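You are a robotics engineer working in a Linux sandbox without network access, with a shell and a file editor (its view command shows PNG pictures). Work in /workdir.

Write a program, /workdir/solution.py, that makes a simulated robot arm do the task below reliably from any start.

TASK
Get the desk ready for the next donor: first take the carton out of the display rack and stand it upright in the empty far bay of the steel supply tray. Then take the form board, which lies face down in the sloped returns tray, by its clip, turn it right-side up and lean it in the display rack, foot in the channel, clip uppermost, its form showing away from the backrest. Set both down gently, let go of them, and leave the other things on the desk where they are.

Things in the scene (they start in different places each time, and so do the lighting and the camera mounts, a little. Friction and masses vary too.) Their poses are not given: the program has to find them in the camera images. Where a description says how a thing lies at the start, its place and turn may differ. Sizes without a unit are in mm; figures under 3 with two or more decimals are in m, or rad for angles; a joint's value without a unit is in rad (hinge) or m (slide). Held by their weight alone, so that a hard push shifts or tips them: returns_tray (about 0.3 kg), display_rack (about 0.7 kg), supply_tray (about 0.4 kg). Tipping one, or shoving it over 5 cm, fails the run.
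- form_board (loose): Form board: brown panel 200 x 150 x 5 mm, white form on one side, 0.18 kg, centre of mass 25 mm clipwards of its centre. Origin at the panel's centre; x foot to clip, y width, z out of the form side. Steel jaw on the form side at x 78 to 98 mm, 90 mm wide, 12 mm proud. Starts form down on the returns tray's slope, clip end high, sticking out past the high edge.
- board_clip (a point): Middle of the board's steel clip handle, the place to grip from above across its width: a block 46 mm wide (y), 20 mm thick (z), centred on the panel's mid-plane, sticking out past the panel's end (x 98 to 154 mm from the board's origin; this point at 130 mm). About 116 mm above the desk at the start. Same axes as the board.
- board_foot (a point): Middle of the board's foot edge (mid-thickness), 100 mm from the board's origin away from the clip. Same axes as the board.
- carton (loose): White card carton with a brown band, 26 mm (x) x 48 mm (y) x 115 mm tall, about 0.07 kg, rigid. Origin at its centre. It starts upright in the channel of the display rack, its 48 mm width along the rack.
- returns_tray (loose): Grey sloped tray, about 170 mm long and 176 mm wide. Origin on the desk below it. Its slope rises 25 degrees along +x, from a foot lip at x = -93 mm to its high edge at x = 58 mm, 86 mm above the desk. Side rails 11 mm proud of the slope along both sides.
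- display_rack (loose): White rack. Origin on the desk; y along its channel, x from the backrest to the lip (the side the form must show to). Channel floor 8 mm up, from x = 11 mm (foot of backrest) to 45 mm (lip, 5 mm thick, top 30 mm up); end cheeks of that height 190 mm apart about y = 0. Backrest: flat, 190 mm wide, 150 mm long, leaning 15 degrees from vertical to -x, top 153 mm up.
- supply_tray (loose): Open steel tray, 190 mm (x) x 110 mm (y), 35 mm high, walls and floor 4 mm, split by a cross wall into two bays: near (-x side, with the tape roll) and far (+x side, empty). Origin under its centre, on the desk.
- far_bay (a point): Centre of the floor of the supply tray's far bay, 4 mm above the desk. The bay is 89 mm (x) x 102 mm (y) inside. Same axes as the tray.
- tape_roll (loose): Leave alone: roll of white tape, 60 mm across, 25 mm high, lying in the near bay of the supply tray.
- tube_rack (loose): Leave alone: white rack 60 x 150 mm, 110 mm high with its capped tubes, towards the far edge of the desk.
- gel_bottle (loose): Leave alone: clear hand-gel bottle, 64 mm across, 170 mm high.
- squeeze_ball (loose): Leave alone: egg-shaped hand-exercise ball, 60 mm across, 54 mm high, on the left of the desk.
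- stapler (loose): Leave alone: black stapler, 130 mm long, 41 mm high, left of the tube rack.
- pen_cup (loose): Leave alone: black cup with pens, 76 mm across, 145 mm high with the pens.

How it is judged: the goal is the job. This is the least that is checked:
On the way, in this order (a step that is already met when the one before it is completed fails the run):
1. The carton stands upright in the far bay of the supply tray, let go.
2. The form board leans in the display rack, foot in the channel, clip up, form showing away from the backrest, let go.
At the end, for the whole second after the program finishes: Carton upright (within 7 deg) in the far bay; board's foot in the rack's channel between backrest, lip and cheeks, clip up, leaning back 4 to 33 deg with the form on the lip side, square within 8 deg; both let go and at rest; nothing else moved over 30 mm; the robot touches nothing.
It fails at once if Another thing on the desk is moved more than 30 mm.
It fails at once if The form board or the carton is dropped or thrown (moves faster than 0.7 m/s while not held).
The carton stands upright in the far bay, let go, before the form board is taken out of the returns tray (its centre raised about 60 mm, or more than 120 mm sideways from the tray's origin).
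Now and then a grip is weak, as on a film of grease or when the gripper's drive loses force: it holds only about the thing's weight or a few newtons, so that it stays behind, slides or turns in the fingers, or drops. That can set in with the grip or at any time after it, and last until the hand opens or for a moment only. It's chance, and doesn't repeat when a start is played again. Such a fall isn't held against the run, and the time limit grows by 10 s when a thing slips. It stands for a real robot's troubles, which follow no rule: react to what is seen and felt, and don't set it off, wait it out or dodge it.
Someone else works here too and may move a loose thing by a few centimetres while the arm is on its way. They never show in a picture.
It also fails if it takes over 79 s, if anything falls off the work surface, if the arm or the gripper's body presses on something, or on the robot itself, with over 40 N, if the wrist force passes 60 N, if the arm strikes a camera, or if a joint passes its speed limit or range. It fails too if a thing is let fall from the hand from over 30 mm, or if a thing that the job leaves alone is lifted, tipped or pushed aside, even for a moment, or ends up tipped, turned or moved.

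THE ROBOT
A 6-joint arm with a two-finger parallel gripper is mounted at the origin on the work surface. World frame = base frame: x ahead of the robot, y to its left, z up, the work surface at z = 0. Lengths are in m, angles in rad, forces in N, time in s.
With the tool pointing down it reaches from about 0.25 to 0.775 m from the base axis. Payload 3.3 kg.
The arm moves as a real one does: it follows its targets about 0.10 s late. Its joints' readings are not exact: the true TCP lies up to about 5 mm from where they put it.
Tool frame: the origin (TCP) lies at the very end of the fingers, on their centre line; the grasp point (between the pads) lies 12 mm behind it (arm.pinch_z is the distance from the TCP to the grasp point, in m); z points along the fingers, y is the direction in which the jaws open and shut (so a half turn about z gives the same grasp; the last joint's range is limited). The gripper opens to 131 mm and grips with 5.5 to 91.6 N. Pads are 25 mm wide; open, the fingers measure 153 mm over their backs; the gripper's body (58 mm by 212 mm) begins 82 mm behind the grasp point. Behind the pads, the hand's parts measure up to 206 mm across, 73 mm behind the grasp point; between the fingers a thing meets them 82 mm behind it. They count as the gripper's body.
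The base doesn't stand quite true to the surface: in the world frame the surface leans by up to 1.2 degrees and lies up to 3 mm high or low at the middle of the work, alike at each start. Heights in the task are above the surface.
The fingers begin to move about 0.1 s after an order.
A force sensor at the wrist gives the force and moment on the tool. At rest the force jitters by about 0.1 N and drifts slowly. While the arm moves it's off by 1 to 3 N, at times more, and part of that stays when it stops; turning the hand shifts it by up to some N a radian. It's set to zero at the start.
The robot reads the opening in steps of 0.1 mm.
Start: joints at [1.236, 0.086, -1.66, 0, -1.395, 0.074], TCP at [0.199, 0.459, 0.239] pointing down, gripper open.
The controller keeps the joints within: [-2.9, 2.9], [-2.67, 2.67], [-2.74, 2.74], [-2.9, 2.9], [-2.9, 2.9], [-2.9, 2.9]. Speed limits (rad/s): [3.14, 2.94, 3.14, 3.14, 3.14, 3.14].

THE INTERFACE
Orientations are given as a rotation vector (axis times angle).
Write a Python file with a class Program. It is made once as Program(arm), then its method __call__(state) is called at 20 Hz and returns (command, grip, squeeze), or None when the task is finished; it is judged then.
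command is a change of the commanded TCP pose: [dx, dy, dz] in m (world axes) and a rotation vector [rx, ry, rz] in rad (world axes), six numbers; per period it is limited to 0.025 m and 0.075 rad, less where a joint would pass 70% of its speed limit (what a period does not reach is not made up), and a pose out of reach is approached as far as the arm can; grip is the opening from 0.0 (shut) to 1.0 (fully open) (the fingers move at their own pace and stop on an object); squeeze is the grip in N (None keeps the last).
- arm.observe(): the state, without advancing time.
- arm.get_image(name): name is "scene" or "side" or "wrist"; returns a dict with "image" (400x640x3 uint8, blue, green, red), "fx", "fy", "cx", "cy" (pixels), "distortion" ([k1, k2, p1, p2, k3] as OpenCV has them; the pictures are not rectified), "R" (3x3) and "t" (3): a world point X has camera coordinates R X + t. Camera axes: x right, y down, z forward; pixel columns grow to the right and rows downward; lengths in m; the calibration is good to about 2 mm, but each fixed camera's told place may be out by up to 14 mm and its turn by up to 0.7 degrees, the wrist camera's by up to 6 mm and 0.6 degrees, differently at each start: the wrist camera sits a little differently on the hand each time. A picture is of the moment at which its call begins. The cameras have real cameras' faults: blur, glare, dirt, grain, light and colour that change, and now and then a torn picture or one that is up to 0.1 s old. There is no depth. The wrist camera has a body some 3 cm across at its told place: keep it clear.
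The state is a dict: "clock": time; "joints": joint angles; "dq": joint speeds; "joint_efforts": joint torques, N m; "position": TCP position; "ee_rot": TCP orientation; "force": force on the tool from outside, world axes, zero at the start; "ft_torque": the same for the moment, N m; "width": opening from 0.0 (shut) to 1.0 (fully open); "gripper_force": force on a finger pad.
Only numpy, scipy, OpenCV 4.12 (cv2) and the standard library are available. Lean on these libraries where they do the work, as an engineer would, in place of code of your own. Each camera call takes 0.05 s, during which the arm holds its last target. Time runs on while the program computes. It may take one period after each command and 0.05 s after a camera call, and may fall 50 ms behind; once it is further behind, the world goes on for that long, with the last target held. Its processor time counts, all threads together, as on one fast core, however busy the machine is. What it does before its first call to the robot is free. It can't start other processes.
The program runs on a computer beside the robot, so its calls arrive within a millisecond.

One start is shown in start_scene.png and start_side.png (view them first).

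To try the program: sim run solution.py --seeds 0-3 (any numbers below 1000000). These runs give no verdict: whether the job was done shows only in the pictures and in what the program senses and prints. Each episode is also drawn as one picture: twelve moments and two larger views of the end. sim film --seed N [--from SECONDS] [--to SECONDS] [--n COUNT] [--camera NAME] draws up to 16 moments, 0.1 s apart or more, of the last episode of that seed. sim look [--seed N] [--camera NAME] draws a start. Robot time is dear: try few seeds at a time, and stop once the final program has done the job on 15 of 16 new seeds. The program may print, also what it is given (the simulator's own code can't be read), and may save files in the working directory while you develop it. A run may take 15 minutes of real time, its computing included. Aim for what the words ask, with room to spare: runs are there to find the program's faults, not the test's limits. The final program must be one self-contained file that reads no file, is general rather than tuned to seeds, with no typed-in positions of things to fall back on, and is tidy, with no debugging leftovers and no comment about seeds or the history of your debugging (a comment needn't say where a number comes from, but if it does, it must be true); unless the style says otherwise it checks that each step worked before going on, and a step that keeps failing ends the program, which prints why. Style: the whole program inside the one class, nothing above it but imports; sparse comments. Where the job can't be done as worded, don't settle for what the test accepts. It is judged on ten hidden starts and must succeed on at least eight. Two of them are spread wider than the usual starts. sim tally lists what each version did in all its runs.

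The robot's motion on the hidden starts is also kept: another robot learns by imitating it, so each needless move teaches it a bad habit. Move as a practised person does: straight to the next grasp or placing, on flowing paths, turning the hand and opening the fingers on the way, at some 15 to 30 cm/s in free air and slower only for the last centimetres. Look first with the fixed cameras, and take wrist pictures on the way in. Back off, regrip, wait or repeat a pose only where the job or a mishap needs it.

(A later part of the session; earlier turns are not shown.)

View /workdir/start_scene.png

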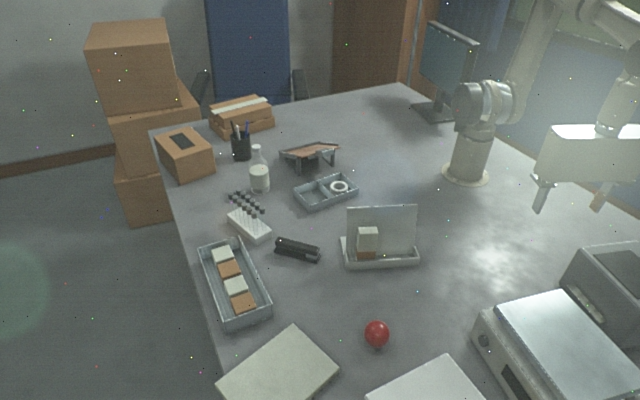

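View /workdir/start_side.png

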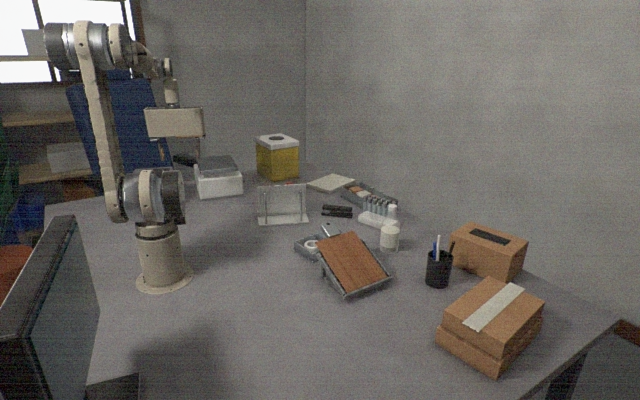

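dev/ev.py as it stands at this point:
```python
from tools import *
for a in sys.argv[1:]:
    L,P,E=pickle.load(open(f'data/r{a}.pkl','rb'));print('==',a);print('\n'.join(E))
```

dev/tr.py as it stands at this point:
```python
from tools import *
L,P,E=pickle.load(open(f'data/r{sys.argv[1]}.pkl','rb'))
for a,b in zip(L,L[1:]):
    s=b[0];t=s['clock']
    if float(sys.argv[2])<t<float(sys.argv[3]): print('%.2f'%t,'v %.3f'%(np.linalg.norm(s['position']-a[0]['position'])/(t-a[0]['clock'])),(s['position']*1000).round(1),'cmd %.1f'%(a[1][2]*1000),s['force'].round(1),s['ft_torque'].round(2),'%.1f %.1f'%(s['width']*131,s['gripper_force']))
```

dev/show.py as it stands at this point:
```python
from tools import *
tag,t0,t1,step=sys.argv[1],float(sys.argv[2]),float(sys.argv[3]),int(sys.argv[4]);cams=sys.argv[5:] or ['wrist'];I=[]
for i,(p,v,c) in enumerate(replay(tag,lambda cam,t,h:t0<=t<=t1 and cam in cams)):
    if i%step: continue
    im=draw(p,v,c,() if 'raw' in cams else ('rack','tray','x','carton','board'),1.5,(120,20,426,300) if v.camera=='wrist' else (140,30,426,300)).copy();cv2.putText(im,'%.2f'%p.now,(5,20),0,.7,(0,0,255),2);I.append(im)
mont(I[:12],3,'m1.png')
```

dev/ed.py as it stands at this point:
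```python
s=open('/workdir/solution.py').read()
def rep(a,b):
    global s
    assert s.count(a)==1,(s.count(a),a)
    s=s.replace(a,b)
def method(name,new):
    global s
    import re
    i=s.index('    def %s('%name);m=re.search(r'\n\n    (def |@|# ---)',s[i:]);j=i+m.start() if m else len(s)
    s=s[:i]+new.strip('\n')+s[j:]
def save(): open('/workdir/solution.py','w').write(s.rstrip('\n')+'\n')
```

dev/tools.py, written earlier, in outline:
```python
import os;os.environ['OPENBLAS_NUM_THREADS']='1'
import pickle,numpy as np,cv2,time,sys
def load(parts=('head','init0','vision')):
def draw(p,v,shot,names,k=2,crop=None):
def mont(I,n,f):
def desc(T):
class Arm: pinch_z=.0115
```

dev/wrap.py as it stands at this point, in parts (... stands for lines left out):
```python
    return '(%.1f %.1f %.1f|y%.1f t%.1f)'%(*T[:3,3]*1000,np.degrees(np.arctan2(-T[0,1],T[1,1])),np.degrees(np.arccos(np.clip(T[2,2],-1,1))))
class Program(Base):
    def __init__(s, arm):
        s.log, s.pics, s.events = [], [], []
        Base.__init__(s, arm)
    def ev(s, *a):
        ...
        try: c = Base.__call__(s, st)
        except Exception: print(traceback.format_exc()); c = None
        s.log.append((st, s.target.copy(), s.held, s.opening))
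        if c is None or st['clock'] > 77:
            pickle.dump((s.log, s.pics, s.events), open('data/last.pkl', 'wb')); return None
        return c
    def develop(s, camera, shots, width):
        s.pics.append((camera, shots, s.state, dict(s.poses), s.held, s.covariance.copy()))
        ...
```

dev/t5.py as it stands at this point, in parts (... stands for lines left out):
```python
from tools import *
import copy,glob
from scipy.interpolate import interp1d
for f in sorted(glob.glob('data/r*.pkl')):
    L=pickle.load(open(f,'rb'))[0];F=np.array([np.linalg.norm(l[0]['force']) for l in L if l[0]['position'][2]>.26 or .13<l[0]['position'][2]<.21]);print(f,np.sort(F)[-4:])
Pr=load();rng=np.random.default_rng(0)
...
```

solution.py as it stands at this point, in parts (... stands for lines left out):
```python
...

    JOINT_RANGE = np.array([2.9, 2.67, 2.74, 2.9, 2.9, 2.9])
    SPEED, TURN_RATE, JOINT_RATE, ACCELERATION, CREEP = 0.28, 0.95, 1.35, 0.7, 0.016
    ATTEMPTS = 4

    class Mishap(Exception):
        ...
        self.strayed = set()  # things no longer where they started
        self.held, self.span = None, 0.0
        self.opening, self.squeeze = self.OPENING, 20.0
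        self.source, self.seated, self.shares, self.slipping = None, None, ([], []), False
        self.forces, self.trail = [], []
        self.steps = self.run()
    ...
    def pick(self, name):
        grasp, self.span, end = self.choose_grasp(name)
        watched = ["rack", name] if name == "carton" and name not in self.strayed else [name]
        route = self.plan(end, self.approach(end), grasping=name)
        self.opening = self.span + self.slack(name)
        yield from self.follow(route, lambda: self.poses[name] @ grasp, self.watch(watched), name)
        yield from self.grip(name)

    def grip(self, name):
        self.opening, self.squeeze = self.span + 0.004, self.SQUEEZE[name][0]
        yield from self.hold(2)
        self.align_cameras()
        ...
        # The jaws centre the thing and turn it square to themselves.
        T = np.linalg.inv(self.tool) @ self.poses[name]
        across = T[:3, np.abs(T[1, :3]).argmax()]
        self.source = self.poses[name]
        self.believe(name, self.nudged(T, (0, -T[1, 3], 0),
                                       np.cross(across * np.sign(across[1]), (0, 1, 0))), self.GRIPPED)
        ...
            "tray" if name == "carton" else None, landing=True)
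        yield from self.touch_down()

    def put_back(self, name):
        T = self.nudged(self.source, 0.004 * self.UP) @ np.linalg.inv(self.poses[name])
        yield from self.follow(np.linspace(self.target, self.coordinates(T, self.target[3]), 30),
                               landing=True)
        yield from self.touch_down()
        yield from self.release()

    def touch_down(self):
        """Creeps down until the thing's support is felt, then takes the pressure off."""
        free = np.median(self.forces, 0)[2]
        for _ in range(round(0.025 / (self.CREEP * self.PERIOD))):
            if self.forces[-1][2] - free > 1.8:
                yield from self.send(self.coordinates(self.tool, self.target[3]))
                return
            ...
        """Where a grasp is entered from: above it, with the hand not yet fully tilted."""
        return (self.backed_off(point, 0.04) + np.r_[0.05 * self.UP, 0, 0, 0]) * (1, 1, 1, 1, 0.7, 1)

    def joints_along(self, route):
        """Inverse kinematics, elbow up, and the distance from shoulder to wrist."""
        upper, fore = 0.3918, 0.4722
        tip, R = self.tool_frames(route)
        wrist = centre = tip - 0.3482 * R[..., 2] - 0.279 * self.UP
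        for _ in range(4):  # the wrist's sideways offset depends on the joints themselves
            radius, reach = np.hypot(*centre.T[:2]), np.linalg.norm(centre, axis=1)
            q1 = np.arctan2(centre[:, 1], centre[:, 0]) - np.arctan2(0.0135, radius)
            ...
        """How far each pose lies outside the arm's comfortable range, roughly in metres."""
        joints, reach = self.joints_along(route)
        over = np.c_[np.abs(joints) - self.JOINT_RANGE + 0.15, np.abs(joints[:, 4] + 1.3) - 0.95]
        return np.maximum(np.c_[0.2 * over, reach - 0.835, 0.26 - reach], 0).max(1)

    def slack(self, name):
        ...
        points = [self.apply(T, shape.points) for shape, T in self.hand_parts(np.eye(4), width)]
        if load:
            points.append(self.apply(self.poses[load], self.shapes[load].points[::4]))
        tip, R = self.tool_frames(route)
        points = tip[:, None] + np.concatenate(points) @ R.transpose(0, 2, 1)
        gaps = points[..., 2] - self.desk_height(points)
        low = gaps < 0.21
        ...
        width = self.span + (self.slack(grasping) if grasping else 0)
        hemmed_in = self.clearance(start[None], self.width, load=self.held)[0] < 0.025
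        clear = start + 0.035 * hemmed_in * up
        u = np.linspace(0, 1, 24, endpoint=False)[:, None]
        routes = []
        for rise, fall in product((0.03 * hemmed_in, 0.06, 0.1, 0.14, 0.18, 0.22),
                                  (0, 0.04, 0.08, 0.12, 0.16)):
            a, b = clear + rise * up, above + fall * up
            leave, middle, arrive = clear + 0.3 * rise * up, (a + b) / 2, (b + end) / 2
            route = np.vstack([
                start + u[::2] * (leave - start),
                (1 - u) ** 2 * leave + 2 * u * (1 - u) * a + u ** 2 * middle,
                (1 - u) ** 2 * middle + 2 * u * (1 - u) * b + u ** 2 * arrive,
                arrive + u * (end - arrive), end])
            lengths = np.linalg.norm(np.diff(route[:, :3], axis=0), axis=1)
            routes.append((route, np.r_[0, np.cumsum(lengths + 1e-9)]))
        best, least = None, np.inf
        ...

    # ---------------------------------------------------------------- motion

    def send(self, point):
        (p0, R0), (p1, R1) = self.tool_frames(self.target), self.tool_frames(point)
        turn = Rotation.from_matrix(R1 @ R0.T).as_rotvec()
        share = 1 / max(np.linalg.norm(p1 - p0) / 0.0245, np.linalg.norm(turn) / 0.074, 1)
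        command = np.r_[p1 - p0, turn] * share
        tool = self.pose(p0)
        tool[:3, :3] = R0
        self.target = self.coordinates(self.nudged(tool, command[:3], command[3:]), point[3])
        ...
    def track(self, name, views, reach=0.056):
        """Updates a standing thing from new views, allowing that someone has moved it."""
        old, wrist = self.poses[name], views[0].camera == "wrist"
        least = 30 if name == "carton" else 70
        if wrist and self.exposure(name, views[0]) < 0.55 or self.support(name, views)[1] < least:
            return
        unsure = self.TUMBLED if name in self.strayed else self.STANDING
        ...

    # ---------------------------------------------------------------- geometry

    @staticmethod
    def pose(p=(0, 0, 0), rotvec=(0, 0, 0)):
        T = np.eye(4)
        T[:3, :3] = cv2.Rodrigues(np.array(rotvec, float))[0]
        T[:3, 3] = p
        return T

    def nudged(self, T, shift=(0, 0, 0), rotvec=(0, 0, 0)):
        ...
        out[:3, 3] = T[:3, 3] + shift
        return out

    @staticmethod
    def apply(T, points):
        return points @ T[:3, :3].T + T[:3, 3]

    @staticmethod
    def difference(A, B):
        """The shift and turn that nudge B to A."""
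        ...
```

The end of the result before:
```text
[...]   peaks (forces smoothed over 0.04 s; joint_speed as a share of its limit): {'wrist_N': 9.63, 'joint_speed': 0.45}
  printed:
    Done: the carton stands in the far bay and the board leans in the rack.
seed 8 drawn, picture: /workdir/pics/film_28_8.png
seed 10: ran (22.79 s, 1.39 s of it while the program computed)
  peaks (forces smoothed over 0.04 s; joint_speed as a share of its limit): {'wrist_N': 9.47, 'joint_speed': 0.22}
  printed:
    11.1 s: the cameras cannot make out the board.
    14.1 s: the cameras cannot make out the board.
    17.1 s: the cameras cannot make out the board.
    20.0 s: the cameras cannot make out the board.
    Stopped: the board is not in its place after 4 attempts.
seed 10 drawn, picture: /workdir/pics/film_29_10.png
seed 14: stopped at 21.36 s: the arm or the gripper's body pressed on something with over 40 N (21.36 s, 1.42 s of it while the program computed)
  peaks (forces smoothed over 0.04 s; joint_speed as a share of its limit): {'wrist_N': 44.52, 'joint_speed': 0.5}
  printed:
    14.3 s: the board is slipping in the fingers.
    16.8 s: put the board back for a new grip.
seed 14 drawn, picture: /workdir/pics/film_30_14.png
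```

```bash
cd /workdir; python3 dev/ev.py 14 | awk '$1>9'; python3 dev/ev.py 10 | awk '$1>7 && $1<14.2';python3 dev/ev.py 8 | tail -8; python3 dev/tr.py 14 12.8 17.2; python3 dev/show.py 10 7 11 1; cp m1.png m2.png;  python3 dev/show.py 14 12 22 2
```

View /workdir/pics/film_30_14.png

View /workdir/m1.png

View /workdir/m2.png

```text
7.03   inhand wrist [0.75] [-0.8 -0.2  2. ] [ 0.1 -0.1  0.1] False gf 35
7.13   track tray wrist (654.7 -38.7 1.5|y-3.9 t1.3)
7.23   inhand wrist [0.76] [-0.7 -0.3  1.7] [0.1 0.  0.1] False gf 35
7.58 follow end [ 0.704 -0.041  0.11   1.504  0.009  0.019] (703.6 -42.5 109.8|y86.0 t1.3) F [-0.6  0.  -0.9] w 47.9
7.58 touch_down []
8.03 touch_down end [ 0.704 -0.041  0.106  1.503  0.009  0.019] (703.6 -42.0 103.8|y86.0 t1.3) F [-2.6 -0.2  9.2] w 47.9
8.03 release []
8.23 release end [ 0.704 -0.041  0.106  1.503  0.009  0.019] None F [-0.2 -0.2  0.4] w 62.4
8.23 confirm cpu 0.016 True carton(702.0 -41.9 105.4|y85.7 t1.1)
8.23 in_place cpu 0.000 True carton(702.0 -41.9 105.4|y85.7 t1.1)
8.23 choose_grasp cpu 0.024  board(587.6 -240.2 118.3|y52.2 t65.8)
8.23 plan cpu 0.068 
8.23 follow ['board']
9.58   track board wrist -
9.78   track board wrist -
9.98   track board wrist -
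10.18   track board wrist -
10.38   track board wrist -
10.58   track board wrist -
10.78   track board wrist -
10.98   track board wrist -
11.08 recover ['board']
11.18 release []
11.23 release end [ 0.588 -0.24   0.168  0.912  0.042  0.014] None F [-0.1  0.   0.2] w 92.0
11.28 follow []
12.28 follow end [ 0.59  -0.238  0.238  0.912  0.042  0.014] None F [-0.  -0.5 -0.2] w 76.0
12.33   track tray scene (654.7 -38.3 1.3|y-4.0 t1.3)
12.33   track rack scene (589.1 301.3 3.3|y76.7 t1.1)
12.38 relocate cpu 0.117 True board(585.6 -247.1 115.9|y52.3 t67.7)
12.38 recover end [ 0.59  -0.238  0.238  0.912  0.042  0.014] None F [-0.  -0.5 -0.2] w 76.0
12.38 in_place cpu 0.000 False board(585.6 -247.1 115.9|y52.3 t67.7)
12.38 choose_grasp cpu 0.024  board(585.6 -247.1 115.9|y52.3 t67.7)
12.38 plan cpu 0.004 
12.38 follow ['board']
12.71   track board wrist -
12.91   track board wrist -
13.11   track board wrist -
13.31   track board wrist -
13.51   track board wrist -
13.71   track board wrist -
13.91   track board wrist -
14.11   track board wrist -
14.11 recover ['board']
14.16 release []
18.69 release []
18.89 release end [ 0.497  0.249  0.225  1.171 -1.12   0.02 ] None F [ 0.3  0.7 -1.1] w 60.1
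18.89 follow []
19.89 follow end [ 0.474  0.19   0.256  1.171 -1.12   0.02 ] None F [-0.3  0.7 -0.9] w 76.0
19.99 confirm cpu 0.056 True board(495.4 245.2 225.8|y67.3 t18.2)
19.99 in_place cpu 0.000 True board(495.4 245.2 225.8|y67.3 t18.2)
20.09 confirm cpu 0.027 True carton(658.6 -109.5 106.2|y95.2 t0.8)
20.09 in_place cpu 0.000 True carton(658.6 -109.5 106.2|y95.2 t0.8)
Traceback (most recent call last):
  File "/workdir/dev/ev.py", line 3, in <module>
    L,P,E=pickle.load(open(f'data/r{a}.pkl','rb'));print('==',a);print('\n'.join(E))
                      ~~~~^^^^^^^^^^^^^^^^^^^^^^^
FileNotFoundError: [Errno 2] No such file or directory: 'data/r14.pkl'
Traceback (most recent call last):
  File "/workdir/dev/tr.py", line 2, in <module>
    L,P,E=pickle.load(open(f'data/r{sys.argv[1]}.pkl','rb'))
                      ~~~~^^^^^^^^^^^^^^^^^^^^^^^^^^^^^^^^^
FileNotFoundError: [Errno 2] No such file or directory: 'data/r14.pkl'
Traceback (most recent call last):
  File "/workdir/dev/show.py", line 3, in <module>
    for i,(p,v,c) in enumerate(replay(tag,lambda cam,t,h:t0<=t<=t1 and cam in cams)):
                     ~~~~~~~~~^^^^^^^^^^^^^^^^^^^^^^^^^^^^^^^^^^^^^^^^^^^^^^^^^^^^^^
  File "/workdir/dev/tools.py", line 22, in replay
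    L,P,E=pickle.load(open(f'/workdir/data/r{tag}.pkl','rb'));p=load()(Arm)
                      ~~~~^^^^^^^^^^^^^^^^^^^^^^^^^^^^^^^^^^
FileNotFoundError: [Errno 2] No such file or directory: '/workdir/data/r14.pkl'
```

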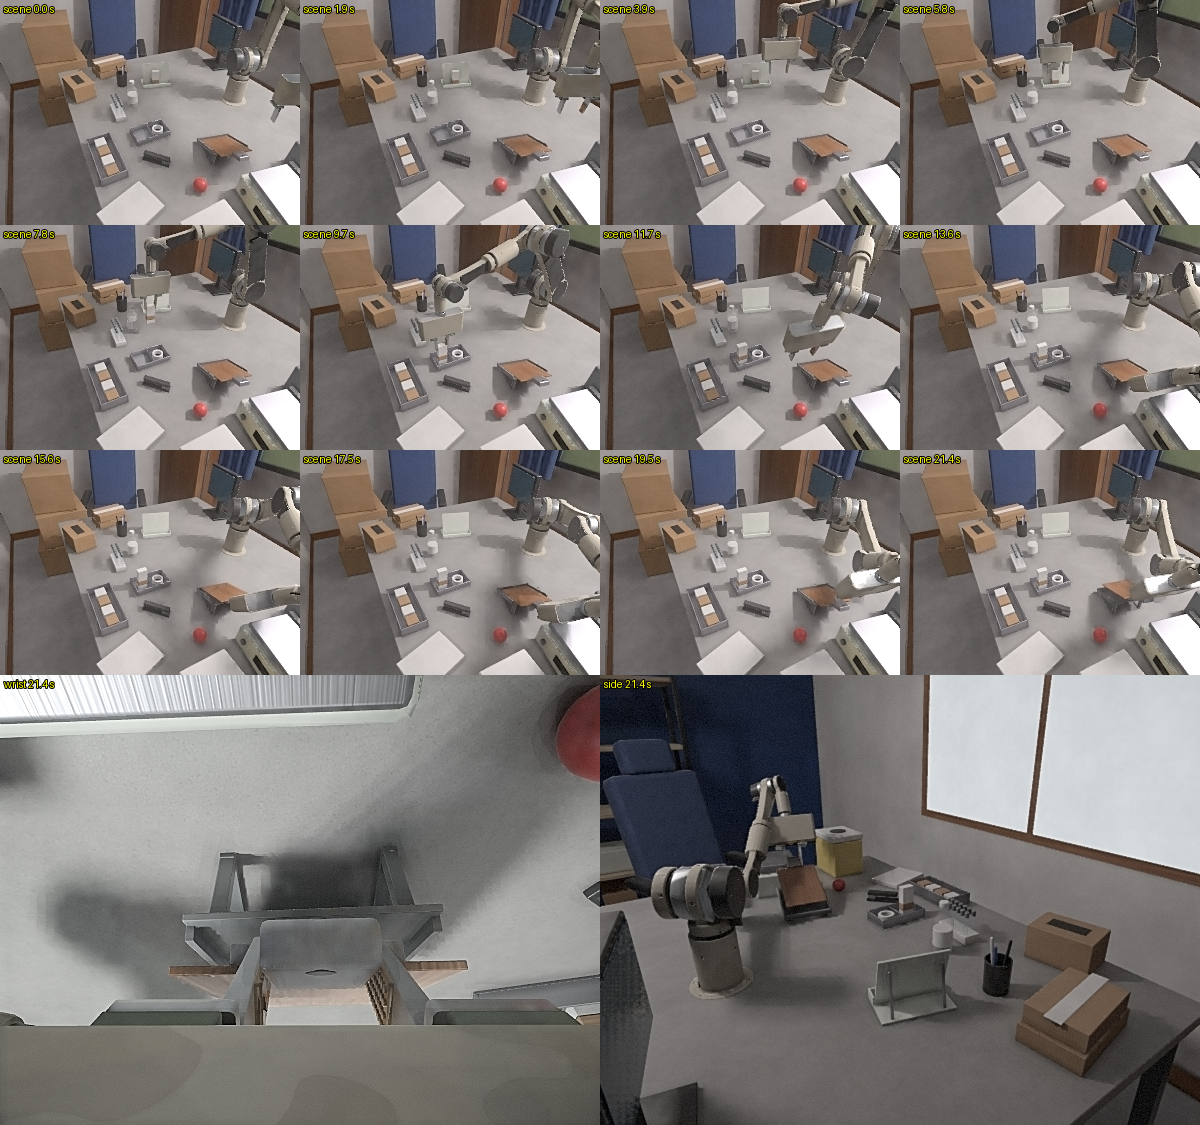

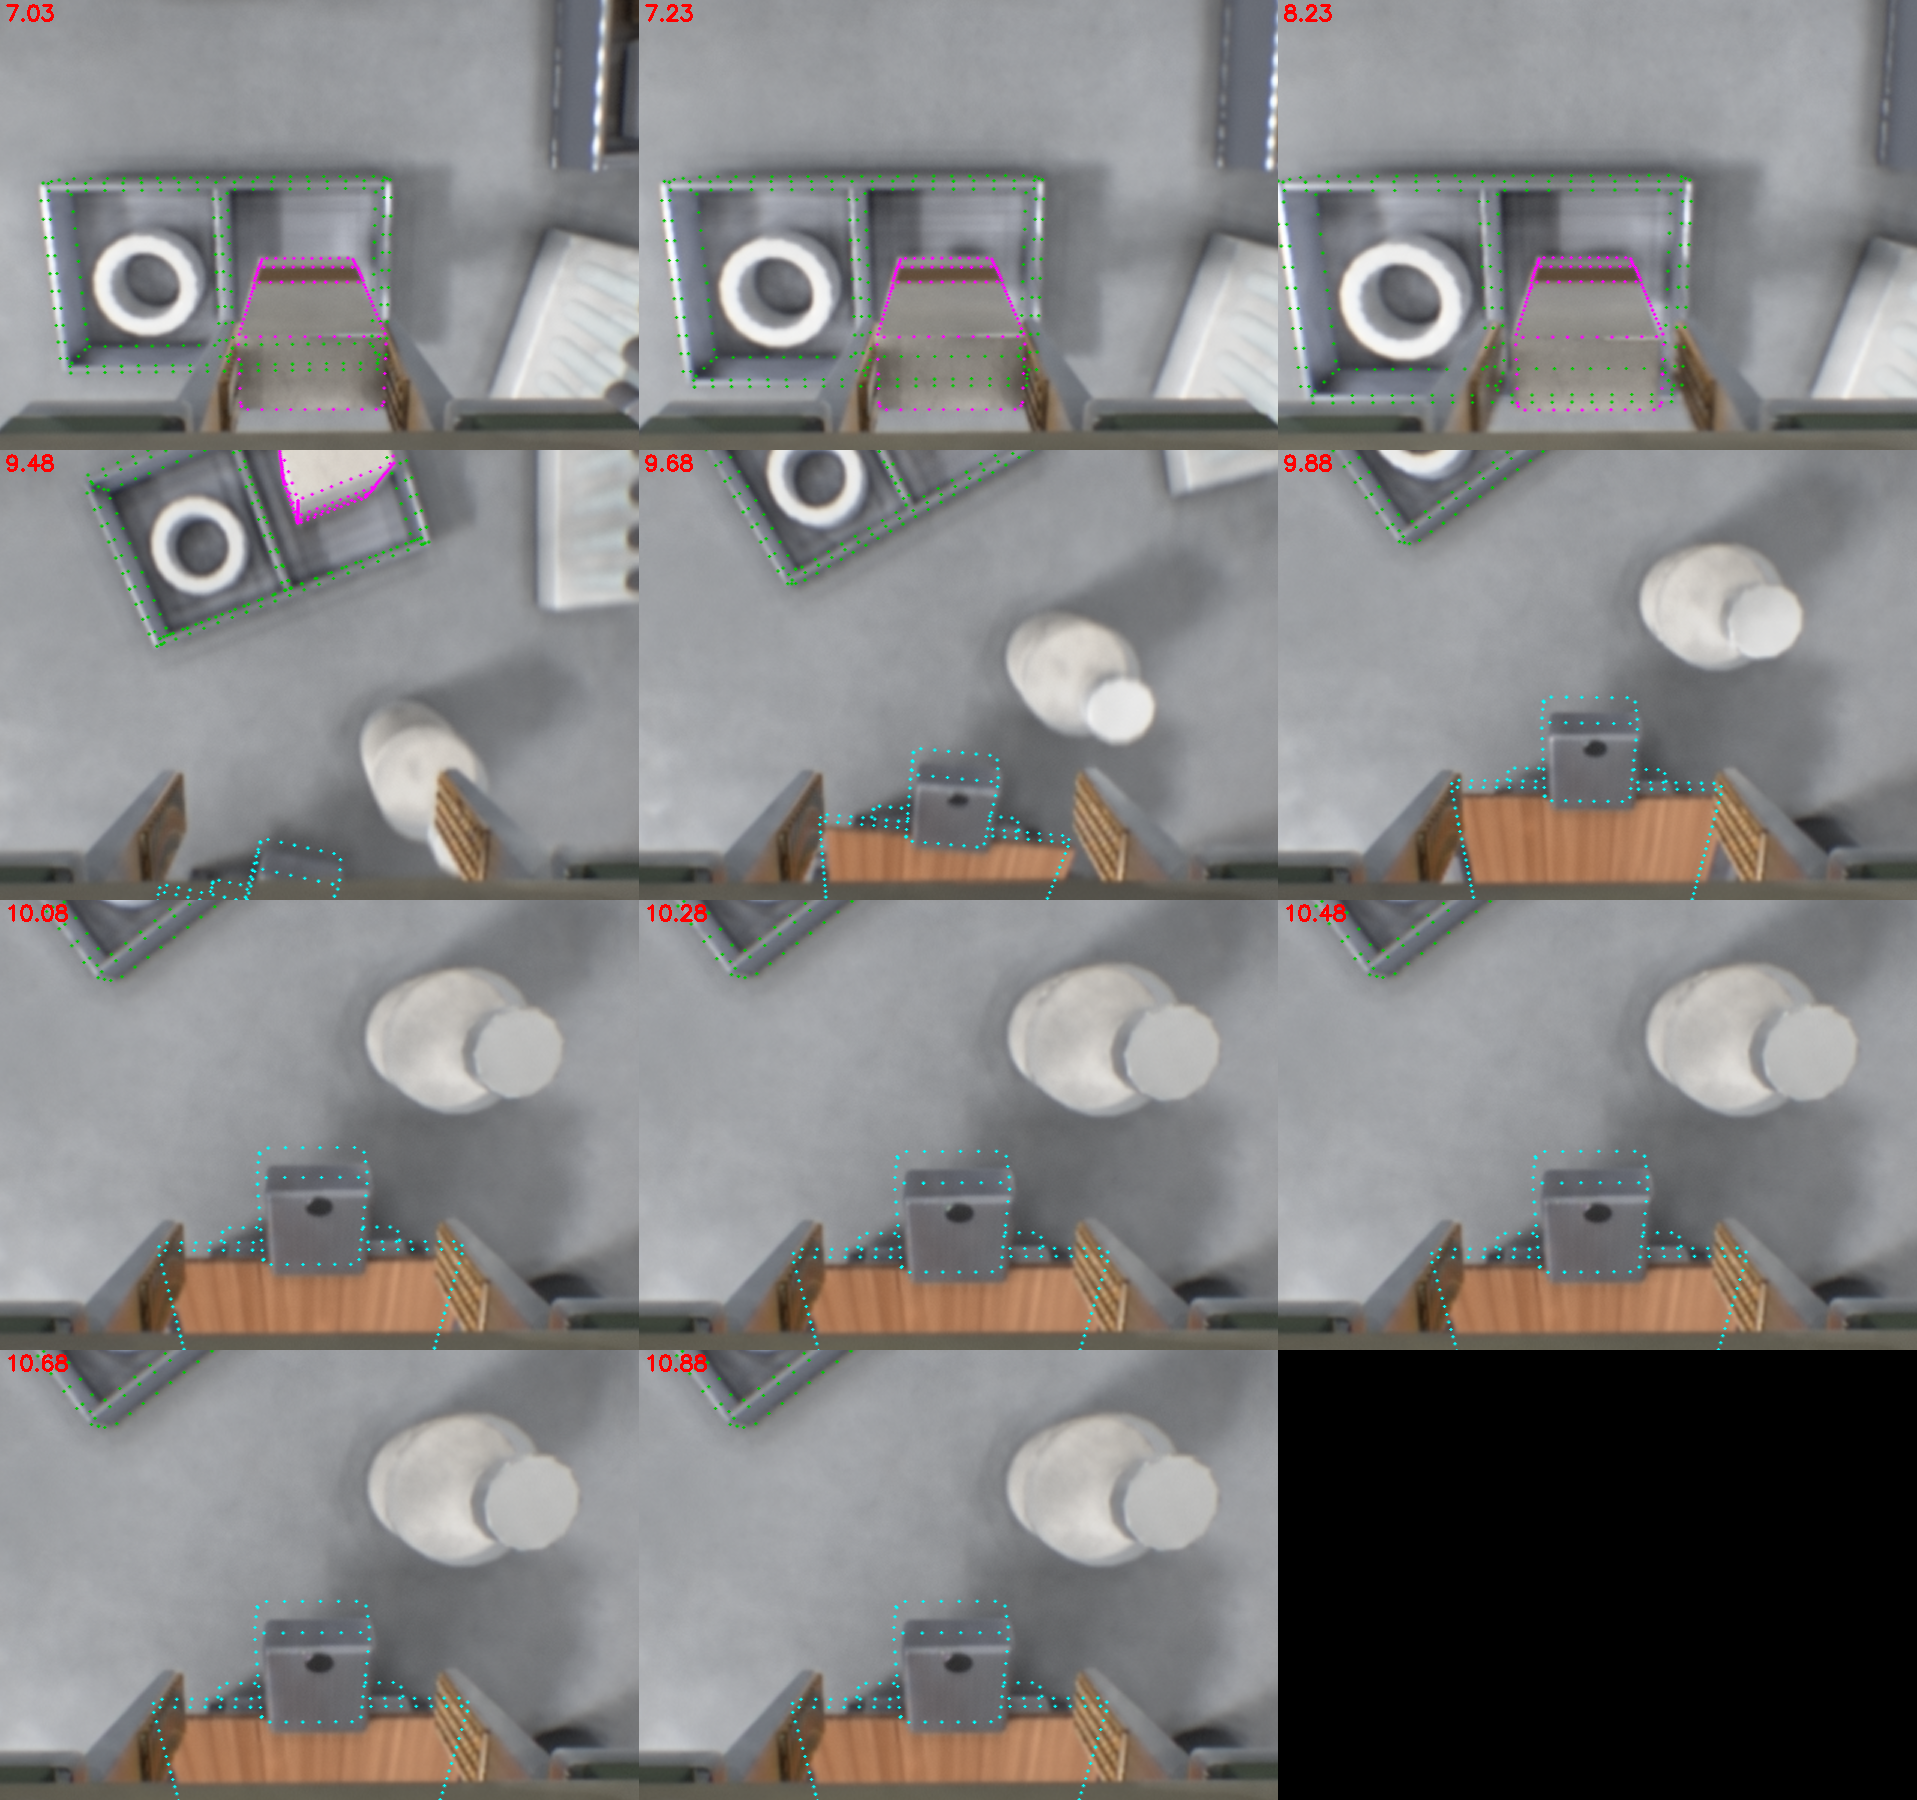

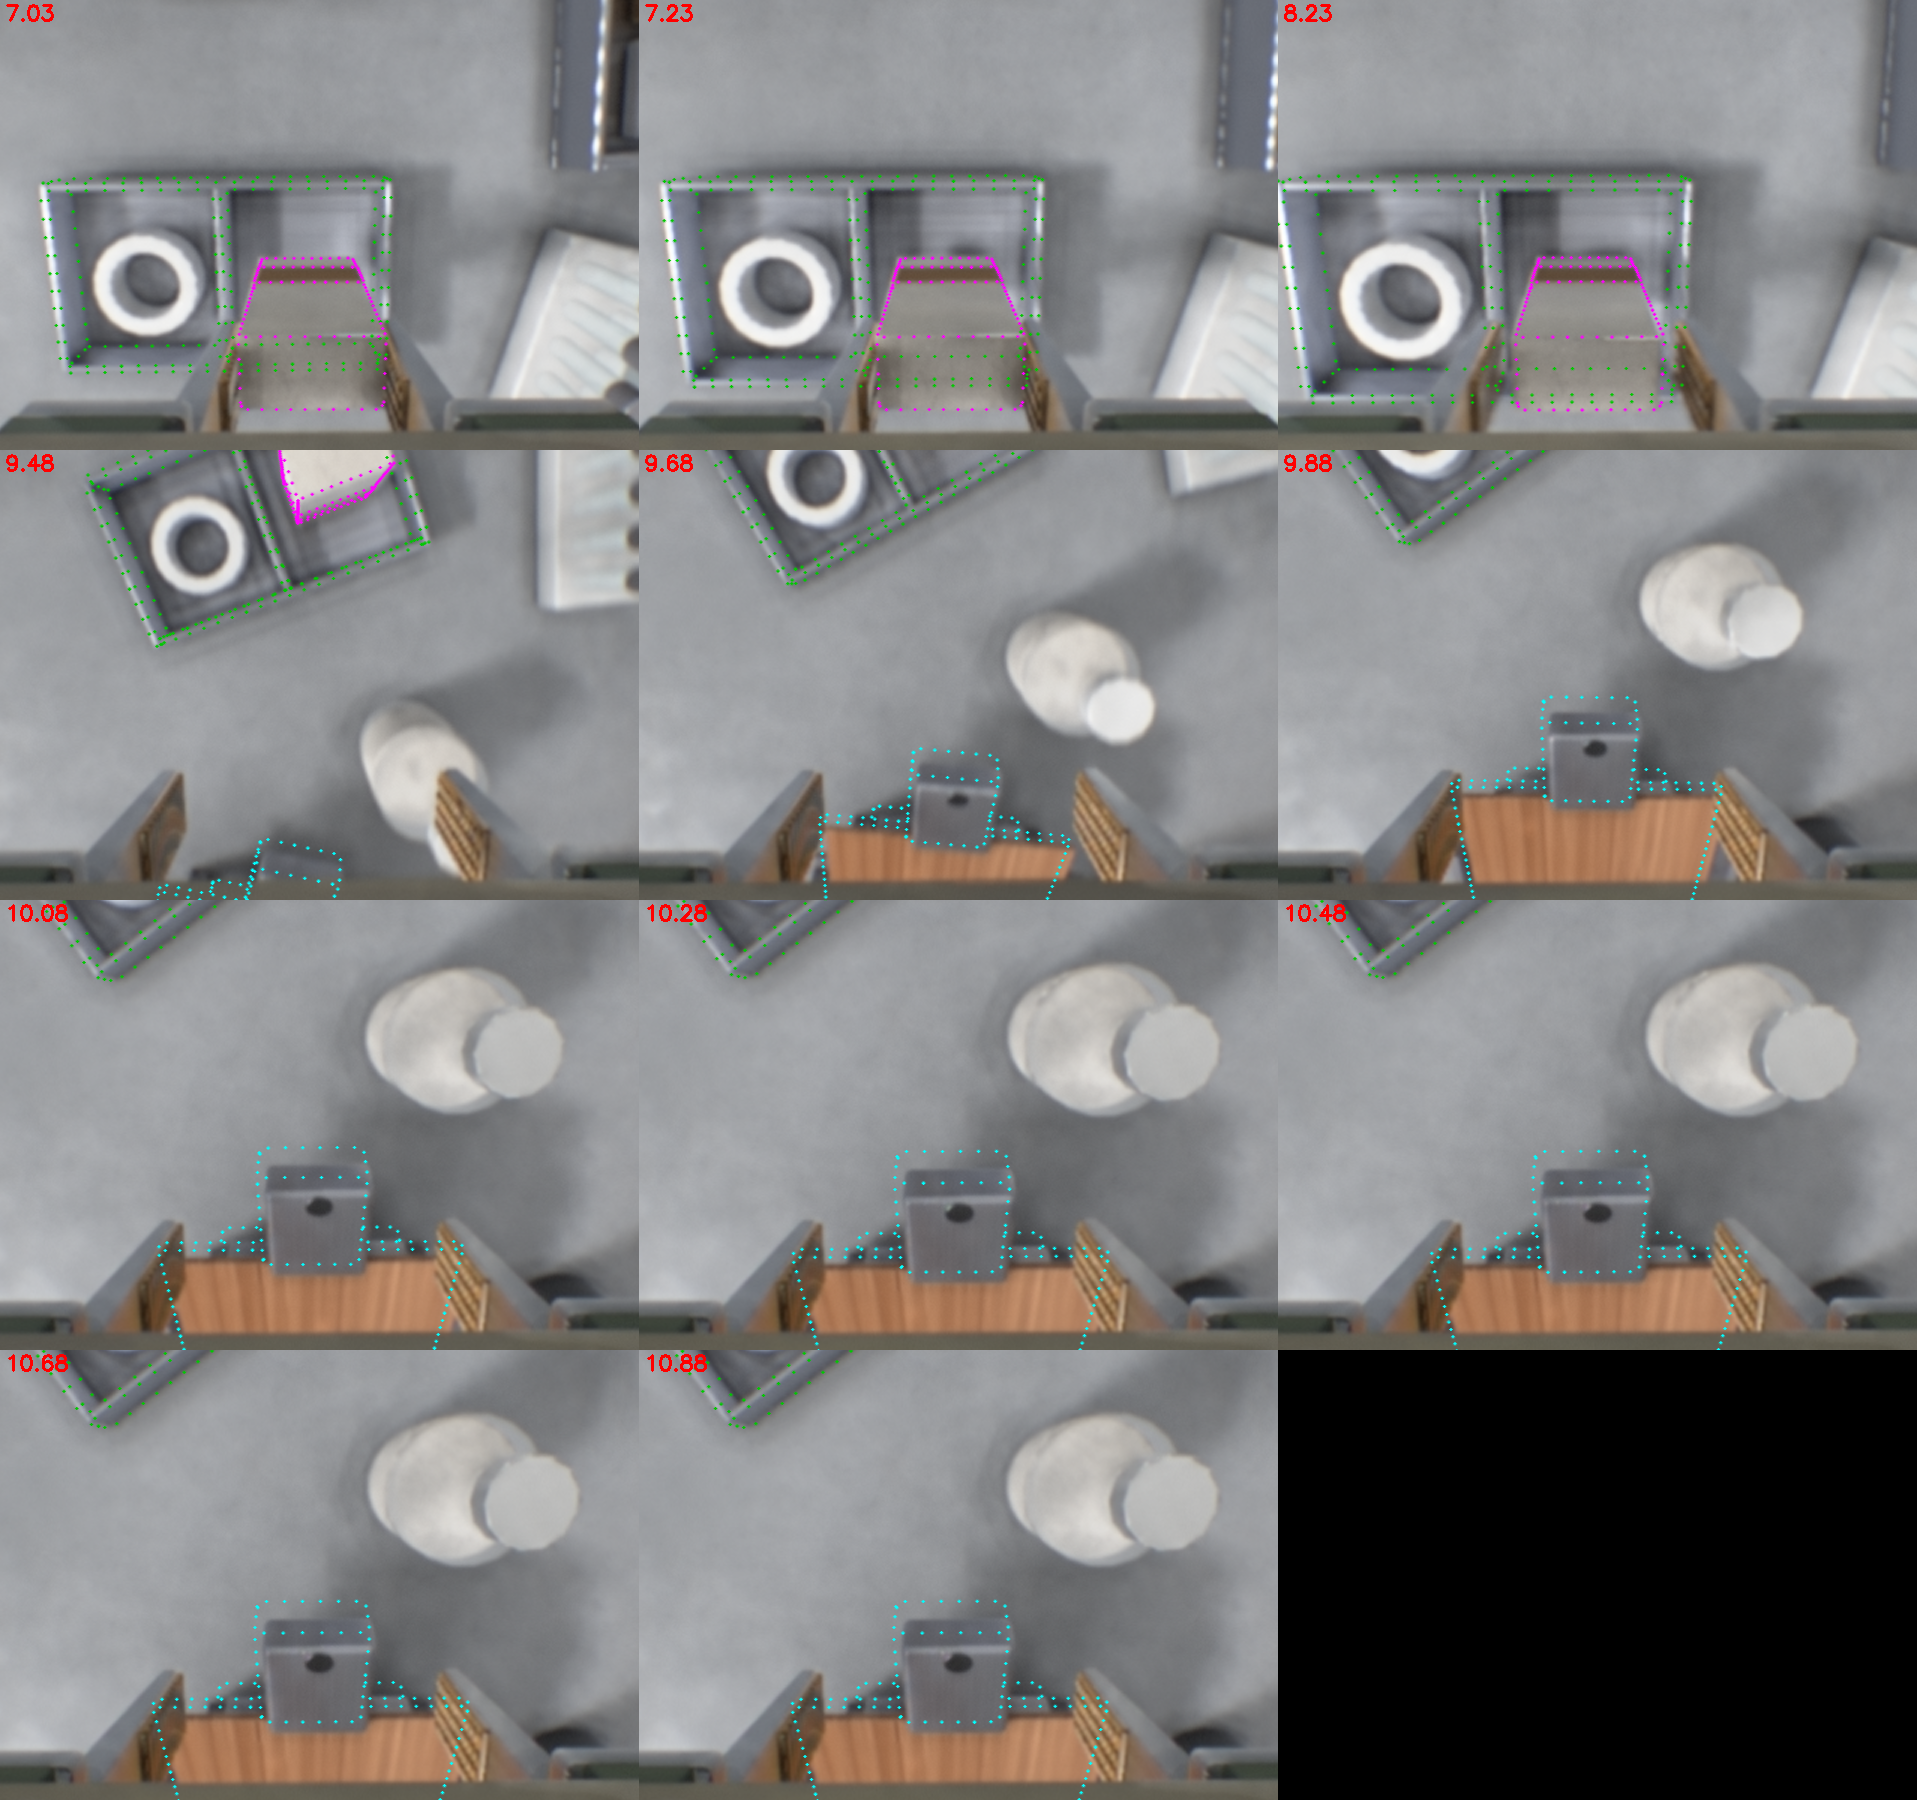

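```bash
cd /workdir/dev; python3 - <<'E'
from ed import *
rep('''        least = 30 if name == "carton" else 70
        if wrist and self.exposure(name, views[0]) < 0.55 or''','''        least, exposed = (30, 0.55) if name == "carton" else (70, 0.25)
        if wrist and self.exposure(name, views[0]) < exposed or''')
method('put_back','''
    def put_back(self, name):
        """Returns a thing to where it was taken from, held loosely enough to settle there."""
        end = self.picked_at.copy()
        tip, R = self.tool_frames(end)
        end[:3] += self.source[:3, 3] + 0.002 * self.UP - tip - R @ self.poses[name][:3, 3]
        self.squeeze = 0.3 * self.SQUEEZE[name][0]
        over = np.r_[end[:2], self.target[2], end[3:]]
        yield from self.follow(np.vstack([self.bend(self.target, over, (over + 2 * end) / 3),
                                          np.linspace((over + 2 * end) / 3, end, 12)]))
        yield from self.release()
''')
rep('self.source = self.poses[name]','self.source, self.picked_at = self.poses[name], self.target')
rep('self.source, self.seated, self.shares, self.slipping = None, None, ([], []), False','self.source, self.picked_at = None, None\n        self.seated, self.shares, self.slipping = None, ([], []), False')
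rep('''            route = np.vstack([
                start + u[::2] * (leave - start),
                (1 - u) ** 2 * leave + 2 * u * (1 - u) * a + u ** 2 * middle,
                (1 - u) ** 2 * middle + 2 * u * (1 - u) * b + u ** 2 * arrive,
                arrive + u * (end - arrive), end])
''','''            route = np.vstack([np.linspace(start, leave, 12, False), self.bend(leave, a, middle),
                               self.bend(middle, b, arrive), np.linspace(arrive, end, 25)])
''')
rep('''        u = np.linspace(0, 1, 24, endpoint=False)[:, None]
''','')
rep('''    def plan(''','''    @staticmethod
    def bend(start, corner, end):
        u = np.linspace(0, 1, 24, False)[:, None]
        return (1 - u) ** 2 * start + 2 * u * (1 - u) * corner + u ** 2 * end

    def plan(''')
method('withdraw','''
    def withdraw(self):
        ends = np.array([self.target + np.r_[0.065 * self.UP, 0, 0, 0], self.approach(self.target)])
        yield from self.follow(np.linspace(self.target, ends[self.strain(ends).argmin()], 30))
''')
rep('''    def send(self, point):
''','''    def send(self, point):
        excess = self.joints_along(point[None])[1][0] - self.REACH
        if excess > 0:  # at full stretch the elbow could flip over
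            wrist = self.wrist_from_shoulder(point)
            point = point - np.r_[wrist * excess / np.linalg.norm(wrist), 0, 0, 0]
''')
rep('''        tip, R = self.tool_frames(route)
        wrist = centre = tip - 0.3482 * R[..., 2] - 0.279 * self.UP
''','''        R = self.tool_frames(route)[1]
        wrist = centre = self.wrist_from_shoulder(route)
''')
rep('''    def joints_along''','''    def wrist_from_shoulder(self, route):
        tip, R = self.tool_frames(route)
        return tip - 0.3482 * R[..., 2] - 0.279 * self.UP

    def joints_along''')
rep('reach - 0.835','reach - self.REACH + 0.016')
rep('''    ATTEMPTS =''','''    REACH = 0.853  # shoulder to wrist
    ATTEMPTS =''')
rep('''        route = self.plan(end, self.approach(end), grasping=name)
        self.opening = self.span + self.slack(name)
''','''        self.opening = self.span + self.slack(name)
        if np.linalg.norm((end - self.target) * (1, 1, 0.05, 0.05, 0.05, 0.05)) < 0.012:
            route = np.linspace(self.target, end, 30)
        else:
            route = self.plan(end, self.approach(end), grasping=name)
''')
save()
s=open('wrap.py').read()
s=s.replace("s.log, s.pics, s.events = [], [], []","s.log, s.pics, s.events = [], [], []; s.f = open('data/last.pkl', 'wb')")
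s=s.replace("""        if c is None or st['clock'] > 77:
            pickle.dump((s.log, s.pics, s.events), open('data/last.pkl', 'wb')); return None
""","""        pickle.dump((s.log, s.pics, s.events), s.f); s.f.flush(); s.log, s.pics, s.events = [], [], []
""")
open('wrap.py','w').write(s)
E
cd ..; cat >> dev/tools.py <<'E'
def read(tag):
    f=open(f'/workdir/data/r{tag}.pkl','rb');O=[],[],[]
    while True:
        try: r=pickle.load(f)
        except Exception: return O
        for o,x in zip(O,r): o+=x
E
sed -i "s#pickle.load(open(f'/workdir/data/r{tag}.pkl','rb'));p=#read(tag);p=#" dev/tools.py; sed -i "s#pickle.load(open(f'data/r{a}.pkl','rb'))#read(a)#" dev/ev.py; sed -i "s#pickle.load(open(f'data/r{sys.argv\[1\]}.pkl','rb'))#read(sys.argv[1])#" dev/tr.py
python3 dev/ev.py 8 | head -8
cat > dev/t6.py <<'E'
from tools import *
import glob,copy
Pr=load();A=[]
C=[(f[5:-4],[(n,d[n][1:],d['state']) for n in('scene','side')]) for f in sorted(glob.glob('data/s[0-9]*.pkl')) for d in [pickle.load(open(f,'rb'))]]
C+=[(f[5:-4],[x[:3] for x in read(f[6:-4])[1][1:3]]) for f in sorted(glob.glob('data/r*.pkl'))]
for tag,pics in C:
    if sys.argv[1:] and tag not in sys.argv: continue
    p=Pr(Arm);p.sense(pics[0][2]);V=[p.develop(n,s,.131) for n,s,_ in pics];t=time.process_time();m=p.survey(copy.deepcopy(V));t=time.process_time()-t
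    print('%4s %.2f'%(tag,t),m,*['%s %.2f'%(desc(p.poses[n]),p.support(n,V)[0]) for n in('rack','tray','board')],'%.2f'%p.support('carton',V)[0],*['%s %d,%d'%(n,*p.poses[n][:2,3]*100) for n in p.BYSTANDERS])
    A.append(draw(p,V[0],pics[0][1][0],p.TRACKED+p.BYSTANDERS+('tape',),1.5,(200,90,320,260)))
mont(A[-16:],4,'m1.png')
E
python3 dev/t6.py
```

```text
== 8
0.15 survey cpu 1.204 ['tray']
1.47 survey cpu 1.240 ['tray']
2.96 survey cpu 1.168 []
2.96 choose_grasp cpu 0.036  carton(495.0 323.2 110.7|y64.5 t1.0)
2.96 plan cpu 0.004 
2.96 follow ['carton']
4.99   track rack wrist (510.2 287.0 1.6|y67.2 t0.7)
  s0 1.35 [] (378.8 228.7 7.0|74.1) 0.82 (463.6 -41.0 3.0|-7.5) 0.80 (451.6 -219.0 120.1|46.2) 0.95 0.85 bottle 69,-19 cup 61,-41 tubes 77,-1 stapler 74,19 ball 62,36
  s1 1.23 [] (405.5 -198.6 4.7|67.9) 0.91 (465.8 15.6 3.2|5.5) 0.88 (604.8 343.4 119.6|64.4) 0.92 0.76 bottle 71,-19 cup 66,-47 tubes 78,0 stapler 15,57 ball 64,41
 s10 1.28 [] (588.6 315.5 3.2|78.1) 0.88 (654.7 -19.9 0.6|-5.1) 0.89 (587.0 -229.2 117.9|52.3) 0.96 0.87 bottle 67,-21 cup 64,-43 tubes 85,-9 stapler 70,16 ball 67,43
 s11 1.38 [] (494.6 158.7 4.8|63.4) 0.88 (529.3 -109.2 4.6|5.5) 0.85 (604.5 -174.5 114.9|58.4) 0.79 0.99 bottle 29,56 cup 61,-48 tubes 78,-3 stapler 13,56 ball 61,41
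 s12 1.35 [] (529.1 -258.4 4.6|63.1) 0.89 (473.5 68.2 3.6|0.1) 0.76 (533.6 411.9 119.4|58.3) 0.63 0.91 bottle 20,32 cup 64,-40 tubes 74,-2 stapler 67,22 ball 63,36
 s13 1.36 [] (457.3 -332.9 3.9|60.4) 0.96 (545.8 -121.8 0.0|-4.3) 0.85 (542.5 285.9 119.9|57.8) 0.95 0.92 bottle 64,-24 cup 62,-43 tubes 86,-15 stapler 71,14 ball 62,41
 s14 1.32 [] (384.1 -376.6 5.0|75.9) 0.89 (651.2 79.7 0.0|-0.0) 0.90 (415.9 461.0 121.1|77.9) 0.92 0.95 bottle 63,-20 cup 60,-46 tubes 74,-15 stapler 70,25 ball 60,46
 s15 1.35 [] (485.0 193.3 2.9|67.1) 0.89 (451.6 -11.9 4.8|-4.7) 0.83 (461.8 -62.5 119.3|87.7) 0.93 0.89 bottle 70,-23 cup 64,-41 tubes 77,0 stapler 69,16 ball 61,41
  s2 1.29 [] (575.4 348.6 4.7|61.9) 0.86 (564.1 -73.4 1.2|-4.1) 0.84 (598.0 -160.4 116.6|81.8) 0.91 0.94 bottle 79,-19 cup 71,-44 tubes 75,-1 stapler 71,20 ball 66,43
  s3 1.38 [] (540.1 -380.3 2.5|64.7) 0.91 (599.4 91.8 0.7|-8.8) 0.78 (370.4 422.6 122.6|93.6) 0.86 0.96 bottle 30,54 cup 71,-40 tubes 80,-4 stapler 70,24 ball 66,37
  s4 1.42 [] (411.3 298.4 5.3|64.1) 0.84 (585.0 9.2 1.3|1.3) 0.78 (532.4 -261.5 118.9|50.4) 0.94 0.86 bottle 66,-24 cup 63,-42 tubes 76,-1 stapler 72,24 ball 61,40
  s5 1.34 [] (573.2 -308.0 2.4|62.8) 0.89 (555.4 109.0 3.1|0.9) 0.83 (394.8 441.5 122.5|83.5) 0.62 0.89 bottle 22,32 cup 67,-47 tubes 75,-3 stapler 67,21 ball 65,42
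  s6 1.37 [] (550.6 331.3 3.0|67.3) 0.91 (491.3 -53.9 2.5|1.2) 0.86 (476.9 -179.6 120.1|83.9) 0.94 0.80 bottle 68,-20 cup 64,-42 tubes 77,-5 stapler 73,31 ball 68,42
  s7 1.35 [] (495.0 -375.3 3.6|78.0) 0.93 (493.5 -16.3 2.5|-4.9) 0.87 (511.1 416.4 119.8|73.6) 0.93 0.89 bottle 69,-21 cup 67,-41 tubes 75,-4 stapler 67,21 ball 64,45
  s8 1.34 ['tray'] (514.2 283.2 1.7|69.2) 0.90 (707.3 156.3 0.9|-4.2) 0.42 (516.5 -273.8 118.4|56.3) 0.88 0.88 bottle 63,-24 cup 66,-44 tubes 75,-1 stapler 14,56 ball 64,39
  s9 1.31 [] (405.7 -250.6 4.1|80.1) 0.91 (641.8 -3.7 -0.5|-3.6) 0.87 (574.8 319.9 119.8|76.3) 0.94 0.90 bottle 64,-20 cup 65,-40 tubes 82,-10 stapler 73,17 ball 65,35
  r0 1.29 [] (378.7 228.5 7.0|74.1) 0.81 (463.5 -41.0 3.1|-7.6) 0.80 (451.6 -219.1 120.0|46.2) 0.95 0.83 bottle 69,-19 cup 61,-41 tubes 77,-1 stapler 74,19 ball 62,36
  r1 1.41 [] (405.6 -198.8 4.7|67.9) 0.91 (465.9 15.5 3.2|5.4) 0.87 (604.9 343.3 119.6|64.4) 0.93 0.76 bottle 71,-19 cup 66,-47 tubes 78,0 stapler 15,57 ball 64,41
 r10 1.42 [] (588.4 314.7 3.2|78.2) 0.88 (654.8 -20.5 0.6|-5.2) 0.89 (587.1 -229.5 117.9|52.3) 0.96 0.86 bottle 67,-21 cup 64,-43 tubes 85,-9 stapler 70,16 ball 67,43
  r2 1.34 [] (575.6 348.6 4.7|61.9) 0.86 (564.8 -73.2 1.2|-4.2) 0.83 (598.2 -160.4 116.6|81.8) 0.91 0.94 bottle 79,-19 cup 71,-44 tubes 75,-1 stapler 71,20 ball 66,43
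  r3 1.37 [] (539.5 -384.0 2.4|64.8) 0.90 (600.8 85.7 0.6|-12.7) 0.76 (370.4 421.7 123.0|93.5) 0.86 0.96 bottle 30,52 cup 71,-40 tubes 79,-7 stapler 70,24 ball 66,36
  r4 1.39 [] (411.5 298.4 5.5|64.1) 0.83 (581.3 21.2 1.2|11.5) 0.63 (532.3 -261.9 119.0|50.4) 0.94 0.86 bottle 66,-24 cup 63,-42 tubes 76,-1 stapler 72,24 ball 61,40
  r5 1.43 [] (573.2 -308.2 2.3|62.8) 0.88 (555.2 108.7 2.9|1.0) 0.83 (394.8 441.2 122.5|83.4) 0.61 0.89 bottle 22,32 cup 67,-47 tubes 75,-3 stapler 67,21 ball 65,42
  r6 1.41 [] (551.0 331.9 3.1|67.3) 0.91 (491.7 -53.5 2.3|0.5) 0.86 (477.2 -179.0 120.1|84.0) 0.93 0.79 bottle 68,-20 cup 65,-42 tubes 77,-5 stapler 73,31 ball 68,42
  r7 1.43 [] (495.0 -375.3 3.6|78.0) 0.94 (493.4 -16.3 2.6|-4.9) 0.87 (511.1 416.4 119.8|73.6) 0.92 0.90 bottle 69,-21 cup 67,-41 tubes 75,-4 stapler 67,21 ball 64,45
  r8 1.42 ['tray'] (514.2 283.1 1.7|69.3) 0.90 (707.6 155.9 0.7|-5.4) 0.44 (516.5 -273.7 118.4|56.2) 0.88 0.88 bottle 63,-24 cup 66,-44 tubes 75,-1 stapler 14,56 ball 64,39
```

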